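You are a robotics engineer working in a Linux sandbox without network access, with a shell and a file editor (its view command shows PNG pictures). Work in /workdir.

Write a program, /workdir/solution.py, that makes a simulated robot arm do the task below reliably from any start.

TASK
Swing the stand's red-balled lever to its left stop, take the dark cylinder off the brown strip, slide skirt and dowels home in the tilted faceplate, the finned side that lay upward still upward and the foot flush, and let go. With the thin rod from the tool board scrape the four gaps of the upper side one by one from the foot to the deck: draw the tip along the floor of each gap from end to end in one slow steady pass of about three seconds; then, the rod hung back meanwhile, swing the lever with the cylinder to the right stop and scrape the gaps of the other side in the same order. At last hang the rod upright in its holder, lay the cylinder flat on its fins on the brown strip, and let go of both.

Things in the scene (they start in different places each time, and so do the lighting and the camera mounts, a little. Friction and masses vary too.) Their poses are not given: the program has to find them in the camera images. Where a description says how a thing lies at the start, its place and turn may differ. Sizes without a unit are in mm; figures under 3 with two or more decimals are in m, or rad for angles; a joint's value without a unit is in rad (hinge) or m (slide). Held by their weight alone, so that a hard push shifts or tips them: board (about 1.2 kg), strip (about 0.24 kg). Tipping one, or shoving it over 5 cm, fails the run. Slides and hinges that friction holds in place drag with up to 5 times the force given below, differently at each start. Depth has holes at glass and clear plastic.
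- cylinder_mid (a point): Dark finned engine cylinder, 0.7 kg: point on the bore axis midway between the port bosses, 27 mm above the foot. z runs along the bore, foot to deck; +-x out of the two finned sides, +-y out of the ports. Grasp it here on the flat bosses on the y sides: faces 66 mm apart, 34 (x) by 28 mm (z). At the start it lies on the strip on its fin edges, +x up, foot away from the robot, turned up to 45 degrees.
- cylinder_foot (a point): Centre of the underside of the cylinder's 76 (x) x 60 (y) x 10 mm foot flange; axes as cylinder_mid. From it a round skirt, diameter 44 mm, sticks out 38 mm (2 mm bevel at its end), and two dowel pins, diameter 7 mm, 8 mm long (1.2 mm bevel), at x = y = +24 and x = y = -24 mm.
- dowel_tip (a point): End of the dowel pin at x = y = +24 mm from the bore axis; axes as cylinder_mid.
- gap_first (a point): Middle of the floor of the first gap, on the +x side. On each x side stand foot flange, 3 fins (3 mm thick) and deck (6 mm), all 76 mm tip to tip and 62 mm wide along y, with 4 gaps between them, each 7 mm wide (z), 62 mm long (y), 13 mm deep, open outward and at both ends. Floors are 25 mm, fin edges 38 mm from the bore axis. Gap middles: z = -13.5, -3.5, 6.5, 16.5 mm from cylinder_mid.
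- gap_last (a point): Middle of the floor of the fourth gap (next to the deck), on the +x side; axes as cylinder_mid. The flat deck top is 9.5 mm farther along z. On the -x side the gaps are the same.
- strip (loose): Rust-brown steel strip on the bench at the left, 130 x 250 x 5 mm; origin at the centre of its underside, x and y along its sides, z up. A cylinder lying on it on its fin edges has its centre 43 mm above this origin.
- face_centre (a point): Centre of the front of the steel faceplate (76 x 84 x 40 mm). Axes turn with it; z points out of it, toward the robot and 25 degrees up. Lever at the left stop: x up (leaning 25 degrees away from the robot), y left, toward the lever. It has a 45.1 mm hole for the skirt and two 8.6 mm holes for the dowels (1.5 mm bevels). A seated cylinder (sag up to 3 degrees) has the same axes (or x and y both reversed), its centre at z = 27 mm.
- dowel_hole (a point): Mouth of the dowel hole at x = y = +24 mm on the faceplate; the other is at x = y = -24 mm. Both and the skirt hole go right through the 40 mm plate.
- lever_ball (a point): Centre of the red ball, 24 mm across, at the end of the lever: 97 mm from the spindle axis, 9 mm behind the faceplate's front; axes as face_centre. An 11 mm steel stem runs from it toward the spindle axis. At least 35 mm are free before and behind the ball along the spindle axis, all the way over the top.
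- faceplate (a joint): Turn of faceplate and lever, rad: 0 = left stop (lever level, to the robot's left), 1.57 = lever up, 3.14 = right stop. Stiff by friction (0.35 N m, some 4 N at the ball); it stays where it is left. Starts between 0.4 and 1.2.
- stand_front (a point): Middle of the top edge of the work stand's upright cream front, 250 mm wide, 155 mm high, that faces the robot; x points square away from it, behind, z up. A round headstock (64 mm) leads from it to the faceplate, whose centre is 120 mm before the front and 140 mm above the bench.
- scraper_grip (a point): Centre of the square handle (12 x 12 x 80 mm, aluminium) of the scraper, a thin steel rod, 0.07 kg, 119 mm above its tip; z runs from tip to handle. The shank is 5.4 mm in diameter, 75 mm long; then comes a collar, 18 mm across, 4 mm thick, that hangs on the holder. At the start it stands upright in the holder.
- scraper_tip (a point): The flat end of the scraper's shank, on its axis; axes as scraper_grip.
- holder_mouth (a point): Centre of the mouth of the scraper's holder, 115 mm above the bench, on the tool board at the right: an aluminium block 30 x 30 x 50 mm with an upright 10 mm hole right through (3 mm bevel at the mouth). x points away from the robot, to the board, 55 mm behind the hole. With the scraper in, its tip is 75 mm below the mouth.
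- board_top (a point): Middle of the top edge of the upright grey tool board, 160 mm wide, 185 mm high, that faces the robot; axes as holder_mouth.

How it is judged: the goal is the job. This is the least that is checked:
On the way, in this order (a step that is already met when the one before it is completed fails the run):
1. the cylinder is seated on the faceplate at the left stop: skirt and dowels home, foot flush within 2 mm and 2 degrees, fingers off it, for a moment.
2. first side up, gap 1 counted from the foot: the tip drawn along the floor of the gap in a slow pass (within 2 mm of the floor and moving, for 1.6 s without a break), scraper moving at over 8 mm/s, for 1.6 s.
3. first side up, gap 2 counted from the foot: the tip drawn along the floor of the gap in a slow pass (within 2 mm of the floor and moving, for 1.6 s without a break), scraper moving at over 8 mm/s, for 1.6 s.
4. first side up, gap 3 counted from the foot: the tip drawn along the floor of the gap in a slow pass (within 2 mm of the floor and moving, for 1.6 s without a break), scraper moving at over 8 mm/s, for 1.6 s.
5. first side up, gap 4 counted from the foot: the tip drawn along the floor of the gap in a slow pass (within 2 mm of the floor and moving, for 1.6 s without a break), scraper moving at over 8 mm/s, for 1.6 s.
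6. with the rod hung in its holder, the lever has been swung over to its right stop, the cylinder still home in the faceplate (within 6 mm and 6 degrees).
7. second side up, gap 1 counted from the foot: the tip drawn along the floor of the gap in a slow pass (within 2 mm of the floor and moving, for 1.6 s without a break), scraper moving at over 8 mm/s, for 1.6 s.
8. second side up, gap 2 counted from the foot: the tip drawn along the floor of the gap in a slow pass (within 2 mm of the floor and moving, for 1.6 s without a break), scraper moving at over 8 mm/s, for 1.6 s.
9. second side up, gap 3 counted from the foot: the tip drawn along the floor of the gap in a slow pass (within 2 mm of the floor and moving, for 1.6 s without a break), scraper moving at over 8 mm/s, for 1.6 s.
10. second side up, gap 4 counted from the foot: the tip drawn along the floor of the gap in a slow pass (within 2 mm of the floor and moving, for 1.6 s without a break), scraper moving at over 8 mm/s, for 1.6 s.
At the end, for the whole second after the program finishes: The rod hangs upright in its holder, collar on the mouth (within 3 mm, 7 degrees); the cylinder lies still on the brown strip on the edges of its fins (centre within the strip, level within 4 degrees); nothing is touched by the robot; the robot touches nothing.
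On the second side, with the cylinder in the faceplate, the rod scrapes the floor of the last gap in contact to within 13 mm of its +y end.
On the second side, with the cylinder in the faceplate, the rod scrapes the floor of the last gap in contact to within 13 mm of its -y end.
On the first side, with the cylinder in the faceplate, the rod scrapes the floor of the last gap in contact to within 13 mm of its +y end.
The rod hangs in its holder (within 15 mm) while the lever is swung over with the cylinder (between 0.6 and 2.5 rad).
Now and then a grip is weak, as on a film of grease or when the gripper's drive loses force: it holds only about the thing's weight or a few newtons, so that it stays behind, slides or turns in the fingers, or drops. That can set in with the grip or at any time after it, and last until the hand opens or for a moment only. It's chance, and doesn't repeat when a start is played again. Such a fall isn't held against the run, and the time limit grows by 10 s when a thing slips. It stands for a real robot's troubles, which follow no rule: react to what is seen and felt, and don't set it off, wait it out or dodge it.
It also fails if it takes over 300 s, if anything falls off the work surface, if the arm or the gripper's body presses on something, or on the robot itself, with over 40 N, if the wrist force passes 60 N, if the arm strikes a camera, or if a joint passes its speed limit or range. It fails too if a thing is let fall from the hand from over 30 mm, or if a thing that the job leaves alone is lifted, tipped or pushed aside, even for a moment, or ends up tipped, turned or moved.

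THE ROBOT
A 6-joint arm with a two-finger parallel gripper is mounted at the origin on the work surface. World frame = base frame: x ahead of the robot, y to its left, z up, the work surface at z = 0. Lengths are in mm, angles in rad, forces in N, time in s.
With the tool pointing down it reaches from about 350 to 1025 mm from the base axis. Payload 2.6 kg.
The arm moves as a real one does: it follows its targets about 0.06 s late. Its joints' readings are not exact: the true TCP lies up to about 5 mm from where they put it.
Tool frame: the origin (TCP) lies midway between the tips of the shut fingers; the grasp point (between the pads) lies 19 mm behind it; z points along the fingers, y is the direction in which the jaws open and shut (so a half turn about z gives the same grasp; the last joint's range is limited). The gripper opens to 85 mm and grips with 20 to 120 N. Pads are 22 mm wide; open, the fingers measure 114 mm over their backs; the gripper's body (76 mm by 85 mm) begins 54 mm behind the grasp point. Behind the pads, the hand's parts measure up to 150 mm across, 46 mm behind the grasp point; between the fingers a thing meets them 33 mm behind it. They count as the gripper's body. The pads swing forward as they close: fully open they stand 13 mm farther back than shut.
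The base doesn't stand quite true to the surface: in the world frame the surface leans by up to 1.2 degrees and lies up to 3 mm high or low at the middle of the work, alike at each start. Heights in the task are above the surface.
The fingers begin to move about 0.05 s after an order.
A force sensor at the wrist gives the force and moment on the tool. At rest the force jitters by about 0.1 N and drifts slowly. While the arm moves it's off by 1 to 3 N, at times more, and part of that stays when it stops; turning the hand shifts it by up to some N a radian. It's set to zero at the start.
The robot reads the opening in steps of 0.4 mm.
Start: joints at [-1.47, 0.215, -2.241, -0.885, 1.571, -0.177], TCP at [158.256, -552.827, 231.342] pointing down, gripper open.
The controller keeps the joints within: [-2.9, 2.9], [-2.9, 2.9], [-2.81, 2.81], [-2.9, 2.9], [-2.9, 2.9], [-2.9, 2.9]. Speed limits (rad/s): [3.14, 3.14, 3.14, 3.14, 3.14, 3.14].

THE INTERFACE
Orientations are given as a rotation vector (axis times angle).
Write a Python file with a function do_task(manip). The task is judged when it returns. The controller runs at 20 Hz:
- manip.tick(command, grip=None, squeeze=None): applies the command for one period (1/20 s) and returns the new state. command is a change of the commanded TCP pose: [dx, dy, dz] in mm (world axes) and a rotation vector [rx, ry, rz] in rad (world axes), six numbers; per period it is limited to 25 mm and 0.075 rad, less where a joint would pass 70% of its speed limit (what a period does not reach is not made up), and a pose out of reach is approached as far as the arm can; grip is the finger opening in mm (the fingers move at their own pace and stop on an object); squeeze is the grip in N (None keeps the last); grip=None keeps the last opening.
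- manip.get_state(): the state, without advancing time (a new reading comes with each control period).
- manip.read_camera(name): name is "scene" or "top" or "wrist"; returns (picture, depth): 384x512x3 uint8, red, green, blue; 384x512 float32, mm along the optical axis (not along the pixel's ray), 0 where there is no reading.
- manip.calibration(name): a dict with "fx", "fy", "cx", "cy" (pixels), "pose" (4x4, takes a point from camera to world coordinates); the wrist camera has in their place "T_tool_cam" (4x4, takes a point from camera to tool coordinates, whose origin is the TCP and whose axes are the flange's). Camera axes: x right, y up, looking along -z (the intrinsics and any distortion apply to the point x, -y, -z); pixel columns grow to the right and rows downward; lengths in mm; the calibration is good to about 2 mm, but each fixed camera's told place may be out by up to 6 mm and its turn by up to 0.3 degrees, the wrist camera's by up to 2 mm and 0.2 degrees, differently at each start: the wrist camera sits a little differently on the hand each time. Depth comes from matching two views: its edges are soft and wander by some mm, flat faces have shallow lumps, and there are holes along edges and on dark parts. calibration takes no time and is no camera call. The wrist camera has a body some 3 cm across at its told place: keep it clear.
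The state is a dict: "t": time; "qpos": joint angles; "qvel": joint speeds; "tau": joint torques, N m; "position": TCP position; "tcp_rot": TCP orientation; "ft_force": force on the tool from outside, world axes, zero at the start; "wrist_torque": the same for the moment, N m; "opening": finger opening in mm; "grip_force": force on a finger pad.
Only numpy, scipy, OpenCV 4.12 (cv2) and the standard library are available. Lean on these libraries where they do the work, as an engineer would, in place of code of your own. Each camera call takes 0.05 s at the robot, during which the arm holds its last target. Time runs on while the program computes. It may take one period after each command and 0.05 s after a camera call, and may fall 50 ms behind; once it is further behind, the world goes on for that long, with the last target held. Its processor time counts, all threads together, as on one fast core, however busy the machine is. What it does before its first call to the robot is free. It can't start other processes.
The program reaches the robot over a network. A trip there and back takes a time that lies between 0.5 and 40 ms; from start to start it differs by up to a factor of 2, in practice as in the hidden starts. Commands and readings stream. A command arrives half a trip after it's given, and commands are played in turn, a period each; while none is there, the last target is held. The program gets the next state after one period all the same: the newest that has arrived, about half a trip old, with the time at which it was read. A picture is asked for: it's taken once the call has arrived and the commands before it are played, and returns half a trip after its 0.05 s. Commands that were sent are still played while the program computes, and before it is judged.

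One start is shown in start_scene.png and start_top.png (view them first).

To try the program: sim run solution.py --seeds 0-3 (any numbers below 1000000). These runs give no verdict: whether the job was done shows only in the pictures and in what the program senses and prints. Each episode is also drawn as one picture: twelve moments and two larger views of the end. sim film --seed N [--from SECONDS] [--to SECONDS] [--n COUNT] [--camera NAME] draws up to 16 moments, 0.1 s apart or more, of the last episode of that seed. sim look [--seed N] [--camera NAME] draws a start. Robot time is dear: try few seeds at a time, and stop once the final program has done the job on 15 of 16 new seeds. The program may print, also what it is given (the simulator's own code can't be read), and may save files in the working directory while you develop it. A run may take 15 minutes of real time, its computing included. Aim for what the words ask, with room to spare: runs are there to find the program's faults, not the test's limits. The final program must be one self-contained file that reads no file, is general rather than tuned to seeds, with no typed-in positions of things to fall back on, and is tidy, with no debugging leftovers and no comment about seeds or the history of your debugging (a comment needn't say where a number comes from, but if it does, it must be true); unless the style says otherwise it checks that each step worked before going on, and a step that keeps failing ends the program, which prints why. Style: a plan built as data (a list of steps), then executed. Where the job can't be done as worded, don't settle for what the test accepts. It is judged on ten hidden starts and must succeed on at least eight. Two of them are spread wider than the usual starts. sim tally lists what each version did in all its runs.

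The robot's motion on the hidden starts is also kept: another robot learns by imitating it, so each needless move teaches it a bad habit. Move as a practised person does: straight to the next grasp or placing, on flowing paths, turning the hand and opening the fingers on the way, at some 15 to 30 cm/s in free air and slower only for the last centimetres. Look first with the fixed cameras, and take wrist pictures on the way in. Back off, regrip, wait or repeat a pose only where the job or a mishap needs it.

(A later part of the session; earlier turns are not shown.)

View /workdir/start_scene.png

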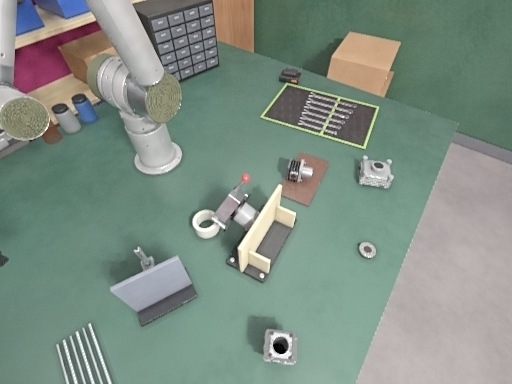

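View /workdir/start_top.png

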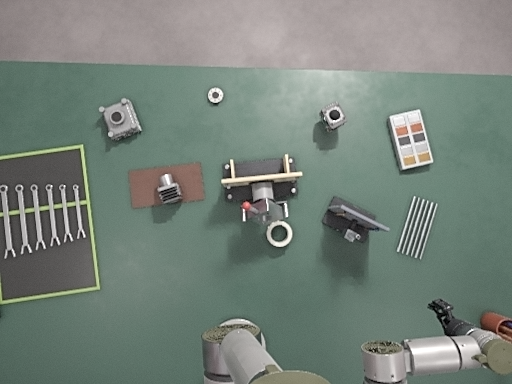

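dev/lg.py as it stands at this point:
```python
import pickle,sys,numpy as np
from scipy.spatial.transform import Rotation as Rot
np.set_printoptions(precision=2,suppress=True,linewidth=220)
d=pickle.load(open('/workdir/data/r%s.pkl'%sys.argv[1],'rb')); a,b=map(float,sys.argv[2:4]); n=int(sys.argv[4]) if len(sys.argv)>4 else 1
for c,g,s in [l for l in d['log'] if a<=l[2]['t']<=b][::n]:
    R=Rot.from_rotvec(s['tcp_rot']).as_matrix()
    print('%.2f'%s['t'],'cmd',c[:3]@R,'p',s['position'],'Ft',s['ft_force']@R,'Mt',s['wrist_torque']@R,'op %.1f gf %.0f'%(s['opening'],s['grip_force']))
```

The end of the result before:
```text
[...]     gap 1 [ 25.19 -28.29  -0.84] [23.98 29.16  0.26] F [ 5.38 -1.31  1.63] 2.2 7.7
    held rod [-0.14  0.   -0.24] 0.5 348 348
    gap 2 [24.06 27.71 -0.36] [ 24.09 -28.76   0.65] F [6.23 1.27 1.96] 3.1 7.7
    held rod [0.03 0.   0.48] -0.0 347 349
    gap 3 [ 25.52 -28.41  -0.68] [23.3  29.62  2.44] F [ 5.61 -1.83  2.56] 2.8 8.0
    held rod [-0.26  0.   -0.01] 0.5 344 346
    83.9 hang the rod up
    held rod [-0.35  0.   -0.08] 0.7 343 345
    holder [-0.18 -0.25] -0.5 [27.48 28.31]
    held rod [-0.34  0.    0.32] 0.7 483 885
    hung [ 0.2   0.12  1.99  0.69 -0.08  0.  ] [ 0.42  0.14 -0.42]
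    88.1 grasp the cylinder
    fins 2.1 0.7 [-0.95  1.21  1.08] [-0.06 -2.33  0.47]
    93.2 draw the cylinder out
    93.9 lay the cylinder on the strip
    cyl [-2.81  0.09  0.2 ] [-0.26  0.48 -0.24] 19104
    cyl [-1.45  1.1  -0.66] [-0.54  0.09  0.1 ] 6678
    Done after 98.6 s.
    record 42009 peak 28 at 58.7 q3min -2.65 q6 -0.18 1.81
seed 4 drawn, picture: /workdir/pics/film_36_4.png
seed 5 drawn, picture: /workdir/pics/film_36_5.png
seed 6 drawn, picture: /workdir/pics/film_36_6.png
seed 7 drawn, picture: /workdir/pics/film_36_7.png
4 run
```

```bash
cd /workdir/dev; grep "could not scrape" out.txt; python3 lg.py 54055 58.2 59.9 2| cut -c1-6,28-; echo; python3 lg.py 54055 94 95.6| cut -c1-6,28-; echo; python3 lg.py 60651 63 64.6| cut -c1-6,28-; echo; python3 lg.py 42009 21.1 23.4 2| cut -c1-6,28-; python3 - <<'E'
import pickle,numpy as np,cv2
d=pickle.load(open('/workdir/data/r54055.pkl','rb'))
a=[p[1][0][...,::-1] for p in d['pics'] if 88<p[3]['t']<103]; a+= [a[0]*0]*(-len(a)%3)
cv2.imwrite('../pics/b.png',np.vstack([np.hstack(a[i:i+3]) for i in range(0,len(a),3)]))
E
```

View /workdir/pics/b.png

```text
    64.1 s, could not scrape gap 1: the grip gave way
58.22  499.35 -183.37  161.6 ] Ft [ 0.34 -1.04  0.41] Mt [0.18 0.08 0.  ] op 12.7 gf 0
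58.32  499.39 -183.41  161.65] Ft [-0.23  0.7  -2.93] Mt [-0.12 -0.03  0.02] op 11.3 gf 44
58.42 8] p [ 499.48 -183.45  161.76] Ft [ 0.02 -0.61 -1.24] Mt [0.09 0.03 0.01] op 10.6 gf 88
58.52 6] p [ 498.92 -183.26  162.33] Ft [0.23 0.23 2.19] Mt [0.   0.03 0.01] op 11.6 gf 37
58.62 8] p [ 499.7  -183.61  165.06] Ft [ 0.91 -0.21  0.44] Mt [0.01 0.06 0.02] op 12.0 gf 5
58.94 p [ 500.06 -183.67  166.97] Ft [ 0.13 -0.21  0.66] Mt [0.01 0.01 0.02] op 10.6 gf 89
59.04 4] p [ 499.47 -184.76  166.96] Ft [ 0.09 -0.04  0.89] Mt [ 0.01 -0.    0.01] op 10.6 gf 89
59.14 9] p [ 499.08 -185.24  169.41] Ft [-0.29 -0.89  0.98] Mt [ 0.03 -0.03  0.01] op 10.6 gf 89
59.24 1] p [ 500.96 -185.88  174.5 ] Ft [ 0.57 -0.64 -1.33] Mt [-0.    0.04  0.02] op 10.6 gf 89
59.34 5] p [ 499.84 -185.05  171.21] Ft [0.26 0.68 1.88] Mt [-0.07  0.03  0.01] op 10.6 gf 89
59.44 8] p [ 500.52 -185.56  169.36] Ft [ 0.74 -0.25  0.63] Mt [0.   0.06 0.01] op 10.6 gf 89
59.76 3] p [ 500.02 -185.03  167.5 ] Ft [-0.05 -0.03  0.52] Mt [0.01 0.   0.  ] op 10.6 gf 89
59.86 5] p [ 500.01 -185.07  167.45] Ft [-0.2   0.02 -0.22] Mt [-0.   -0.   -0.01] op 17.6 gf 0

94.00 3] p [559.03  -7.03 147.  ] Ft [ 1.54  3.42 -0.74] Mt [-0.53  0.57 -0.04] op 67.1 gf 1
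94.05 p [558.87  -7.18 147.1 ] Ft [ 0.1   5.06 -1.95] Mt [-0.78  0.4  -0.01] op 66.7 gf 2
94.10 p [558.98  -7.39 147.34] Ft [-1.85  3.98 -3.94] Mt [-0.63 -0.16 -0.03] op 65.7 gf 17
94.15 6] p [559.    -7.39 147.38] Ft [-1.67  4.11 -4.12] Mt [-0.7  -0.07 -0.05] op 65.7 gf 26
94.20 1] p [559.04  -7.46 147.46] Ft [ -7.54   4.41 -10.6 ] Mt [-0.54 -1.25 -0.18] op 65.0 gf 48
94.25 5] p [559.32  -7.4  148.1 ] Ft [-0.74  3.6  -3.97] Mt [-0.53  0.07 -0.07] op 63.5 gf 122
94.30 8] p [559.04  -7.62 148.15] Ft [ 6.5   5.34 -0.08] Mt [-0.91  1.53  0.15] op 63.5 gf 121
94.35 4] p [558.36  -7.69 148.55] Ft [5.08 4.18 1.22] Mt [-0.58  1.09  0.1 ] op 64.2 gf 97
94.40 2] p [557.48  -7.51 149.  ] Ft [3.41 4.84 1.18] Mt [-0.82  0.86  0.15] op 65.0 gf 46
94.71 2] p [555.44  -7.38 150.78] Ft [2.15 3.61 0.08] Mt [-0.57  0.7   0.09] op 65.3 gf 40
94.76 p [555.38  -7.41 150.76] Ft [1.2  3.3  0.38] Mt [-0.52  0.47  0.1 ] op 65.7 gf 18
94.81 p [555.12  -6.67 150.57] Ft [-0.28  0.34 -0.06] Mt [ 0.03  0.31 -0.03] op 72.0 gf 0
94.86 p [555.33  -6.74 150.73] Ft [ 0.09  0.82 -0.36] Mt [-0.02  0.32 -0.01] op 78.7 gf 0
94.91 1] p [555.41  -7.11 150.82] Ft [ 0.29  0.96 -0.63] Mt [-0.06  0.34 -0.02] op 84.4 gf 0
94.96 5] p [555.21  -6.99 150.66] Ft [0.13 0.42 0.14] Mt [-0.02  0.31 -0.02] op 85.1 gf 0
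95.01 9] p [555.18  -6.98 150.65] Ft [-0.14  0.35  0.48] Mt [-0.01  0.3  -0.01] op 85.1 gf 0
95.06 7] p [556.24  -7.37 151.28] Ft [-0.15  0.71  0.27] Mt [-0.05  0.29 -0.02] op 85.1 gf 0
95.11 8] p [557.77  -7.56 152.63] Ft [ 0.22  0.93 -0.5 ] Mt [-0.06  0.33 -0.01] op 85.1 gf 0
95.16 2] p [558.43  -6.98 154.14] Ft [0.34 0.58 0.21] Mt [-0.    0.34 -0.01] op 85.1 gf 0
95.21 2] p [559.03  -6.93 157.36] Ft [-0.16  0.78  2.49] Mt [ 0.    0.31 -0.02] op 85.1 gf 0
95.26 0.33] p [561.76  -7.89 164.11] Ft [-0.16  2.39  0.82] Mt [-0.09  0.34 -0.02] op 85.1 gf 0
95.31 0.44] p [565.97  -8.36 173.26] Ft [0.06 1.06 0.79] Mt [-0.02  0.33 -0.01] op 85.1 gf 0
95.36  ] p [570.63  -9.04 183.48] Ft [ 0.15 -0.06  0.3 ] Mt [-0.01  0.34 -0.01] op 85.1 gf 0
95.41 5] p [575.68 -10.34 193.9 ] Ft [ 0.48  1.16 -0.06] Mt [-0.08  0.36 -0.02] op 85.1 gf 0
95.46 4] p [580.87 -11.23 203.5 ] Ft [ 1.66  0.06 -2.5 ] Mt [-0.04  0.41 -0.01] op 85.1 gf 0
95.51 3] p [583.73 -11.55 210.87] Ft [ 0.56  1.19 -0.54] Mt [-0.07  0.28 -0.01] op 85.1 gf 0
95.56 4] p [586.91 -11.84 216.6 ] Ft [ 1.49  0.24 -1.39] Mt [-0.    0.34 -0.01] op 85.1 gf 0

63.02 1] p [595.44  -5.94 283.61] Ft [-1.21  0.78 -5.12] Mt [ 0.1  -0.34 -0.  ] op 10.6 gf 88
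63.07 1] p [595.37  -6.94 283.56] Ft [-1.14  0.87 -5.06] Mt [ 0.08 -0.35  0.01] op 10.6 gf 88
63.12 1] p [595.33  -7.92 283.53] Ft [-1.1   1.1  -5.33] Mt [ 0.07 -0.35 -0.  ] op 10.6 gf 88
63.17 1] p [595.29  -8.86 283.52] Ft [-1.3   0.72 -5.13] Mt [ 0.07 -0.36 -0.  ] op 10.6 gf 88
63.22 1] p [595.25  -9.79 283.49] Ft [-1.29  0.63 -5.09] Mt [ 0.06 -0.36  0.01] op 10.6 gf 88
63.27 1] p [595.2  -10.72 283.48] Ft [-1.23  0.98 -5.25] Mt [ 0.06 -0.35  0.  ] op 10.6 gf 88
63.32 1] p [595.16 -11.67 283.46] Ft [-1.12  0.75 -5.18] Mt [ 0.07 -0.35 -0.  ] op 10.6 gf 88
63.37 1] p [595.12 -12.59 283.43] Ft [-1.36  0.75 -5.4 ] Mt [ 0.06 -0.35  0.  ] op 10.6 gf 88
63.42 1] p [595.07 -13.52 283.41] Ft [-0.99  0.82 -4.94] Mt [ 0.06 -0.35 -0.01] op 10.6 gf 88
63.47 1] p [595.02 -14.47 283.39] Ft [-1.16  0.59 -5.32] Mt [ 0.07 -0.35  0.  ] op 10.6 gf 88
63.52 1] p [594.97 -15.4  283.36] Ft [-0.98  0.76 -5.48] Mt [ 0.08 -0.35  0.  ] op 10.6 gf 88
63.57 2] p [594.92 -16.33 283.34] Ft [-1.02  0.82 -5.54] Mt [ 0.08 -0.35 -0.  ] op 10.6 gf 88
63.62 2] p [594.88 -17.27 283.34] Ft [-1.28  0.85 -5.43] Mt [ 0.09 -0.33 -0.  ] op 10.6 gf 88
63.67 2] p [594.82 -18.21 283.3 ] Ft [-0.89  0.63 -5.36] Mt [ 0.12 -0.33 -0.  ] op 10.6 gf 88
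63.72 1] p [594.77 -19.18 283.29] Ft [-1.24  0.43 -4.6 ] Mt [ 0.16 -0.32  0.  ] op 10.6 gf 88
63.77  ] p [594.69 -20.15 283.23] Ft [-0.8   0.11 -3.97] Mt [ 0.32 -0.25 -0.01] op 10.6 gf 88
63.82 p [594.6  -21.04 283.15] Ft [-0.46 -0.04 -3.14] Mt [ 0.4  -0.21 -0.  ] op 10.6 gf 88
63.87 1] p [594.52 -21.78 283.22] Ft [-0.77 -0.42 -1.87] Mt [ 0.47 -0.15  0.  ] op 10.6 gf 88
63.92 7] p [593.93 -22.89 283.29] Ft [-0.73 -0.05  0.02] Mt [ 0.4  -0.04  0.  ] op 11.3 gf 37
63.97  ] p [593.53 -24.56 283.25] Ft [-0.   -0.72  1.17] Mt [ 0.41 -0.01  0.  ] op 12.0 gf 9
64.02  ] p [593.78 -26.19 283.76] Ft [ 0.15 -0.2   1.7 ] Mt [ 0.42  0.02 -0.01] op 12.0 gf 6
64.07 5] p [594.5  -27.28 284.84] Ft [ 0.32 -0.23  0.65] Mt [ 0.41  0.04 -0.  ] op 10.6 gf 90
64.20  ] p [595.18 -27.72 286.02] Ft [ 0.17 -0.24  0.76] Mt [ 0.42 -0.   -0.  ] op 10.6 gf 90
64.25 6] p [595.21 -27.7  286.11] Ft [-0.05 -0.13  0.71] Mt [ 0.42 -0.   -0.01] op 10.6 gf 90
64.30 7] p [595.21 -27.79 286.3 ] Ft [ 0.17 -0.28  1.08] Mt [0.42 0.   0.  ] op 10.6 gf 90
64.35 7] p [595.44 -27.8  287.09] Ft [-0.01  0.02  1.24] Mt [ 0.39  0.01 -0.  ] op 10.6 gf 90
64.40 8] p [596.35 -27.7  288.59] Ft [ 0.43 -0.17  1.89] Mt [0.44 0.03 0.  ] op 10.6 gf 90
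64.45 3] p [597.42 -27.16 291.07] Ft [-0.15 -0.26  1.98] Mt [ 0.43 -0.02 -0.01] op 10.6 gf 90
64.50 4] p [599.21 -27.39 294.73] Ft [-0.5   0.43  1.55] Mt [ 0.41 -0.03 -0.01] op 10.6 gf 90
64.55 7] p [601.22 -28.26 298.3 ] Ft [-0.19 -0.2   0.48] Mt [ 0.42  0.04 -0.01] op 10.6 gf 90
64.60 2] p [602.66 -28.39 301.01] Ft [-0.27  0.    0.56] Mt [0.42 0.   0.01] op 10.6 gf 90

21.10  ] p [ 537.49 -233.02  164.35] Ft [ 0.36 -1.09  0.17] Mt [ 0.17 -0.02  0.  ] op 12.4 gf 0
21.20  537.55 -233.03  164.44] Ft [ 0.64 -0.08 -2.36] Mt [-0.07  0.05 -0.  ] op 11.3 gf 52
21.30 5] p [ 537.64 -232.94  164.51] Ft [ 0.84 -0.67 -1.94] Mt [0.1  0.07 0.  ] op 10.6 gf 88
21.40 8] p [ 537.25 -232.61  164.85] Ft [ 0.73 -0.22  1.07] Mt [-0.01  0.04  0.01] op 10.9 gf 66
21.50 2] p [ 537.42 -232.66  167.82] Ft [ 0.46 -0.37  0.19] Mt [ 0.03  0.01 -0.  ] op 12.0 gf 3
21.60 2] p [ 537.66 -232.56  172.43] Ft [ 0.32 -0.02  0.41] Mt [-0.   -0.01  0.01] op 10.6 gf 89
21.92 9] p [ 538.14 -233.11  174.3 ] Ft [ 0.16 -0.45  0.82] Mt [ 0.01  0.01 -0.  ] op 10.6 gf 89
22.02 5] p [ 537.99 -233.2   174.21] Ft [0.06 0.06 0.41] Mt [-0.01 -0.01  0.01] op 10.6 gf 89
22.12 7] p [ 537.21 -233.2   173.8 ] Ft [ 0.87 -1.04  1.16] Mt [-0.01  0.02 -0.01] op 10.6 gf 89
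22.22 1] p [ 537.41 -233.41  175.16] Ft [0.23 0.3  0.02] Mt [ 0.01  0.05 -0.01] op 10.6 gf 89
22.32 3] p [ 537.61 -233.29  176.47] Ft [ 0.19 -0.37  0.32] Mt [ 0.   -0.    0.01] op 10.6 gf 89
22.42 5] p [ 537.65 -233.4   177.7 ] Ft [ 0.26 -0.8   0.52] Mt [-0.    0.01  0.  ] op 10.6 gf 89
22.52  ] p [ 537.73 -233.54  179.01] Ft [ 0.52 -0.1   0.33] Mt [-0.01  0.02  0.01] op 10.6 gf 89
22.62 9] p [ 538.11 -233.82  180.09] Ft [ 0.6  -0.51  0.02] Mt [ 0.01  0.   -0.  ] op 10.6 gf 89
22.72 2] p [ 537.65 -233.71  178.71] Ft [ 0.26 -0.15  1.05] Mt [-0.02 -0.   -0.  ] op 10.6 gf 89
22.82 2] p [ 538.83 -234.56  177.56] Ft [ 0.21 -0.27 -0.24] Mt [0.01 0.02 0.01] op 10.6 gf 89
22.92  ] p [ 538.21 -234.18  173.93] Ft [0.1  0.06 0.89] Mt [-0.02  0.01 -0.  ] op 10.6 gf 89
23.21  ] p [ 537.4  -234.78  172.55] Ft [ 0.04 -0.    0.65] Mt [-0.    0.01  0.01] op 10.6 gf 89
23.31 3] p [ 537.34 -234.96  172.54] Ft [0.36 0.04 0.07] Mt [-0.02  0.01  0.01] op 18.7 gf 0
```

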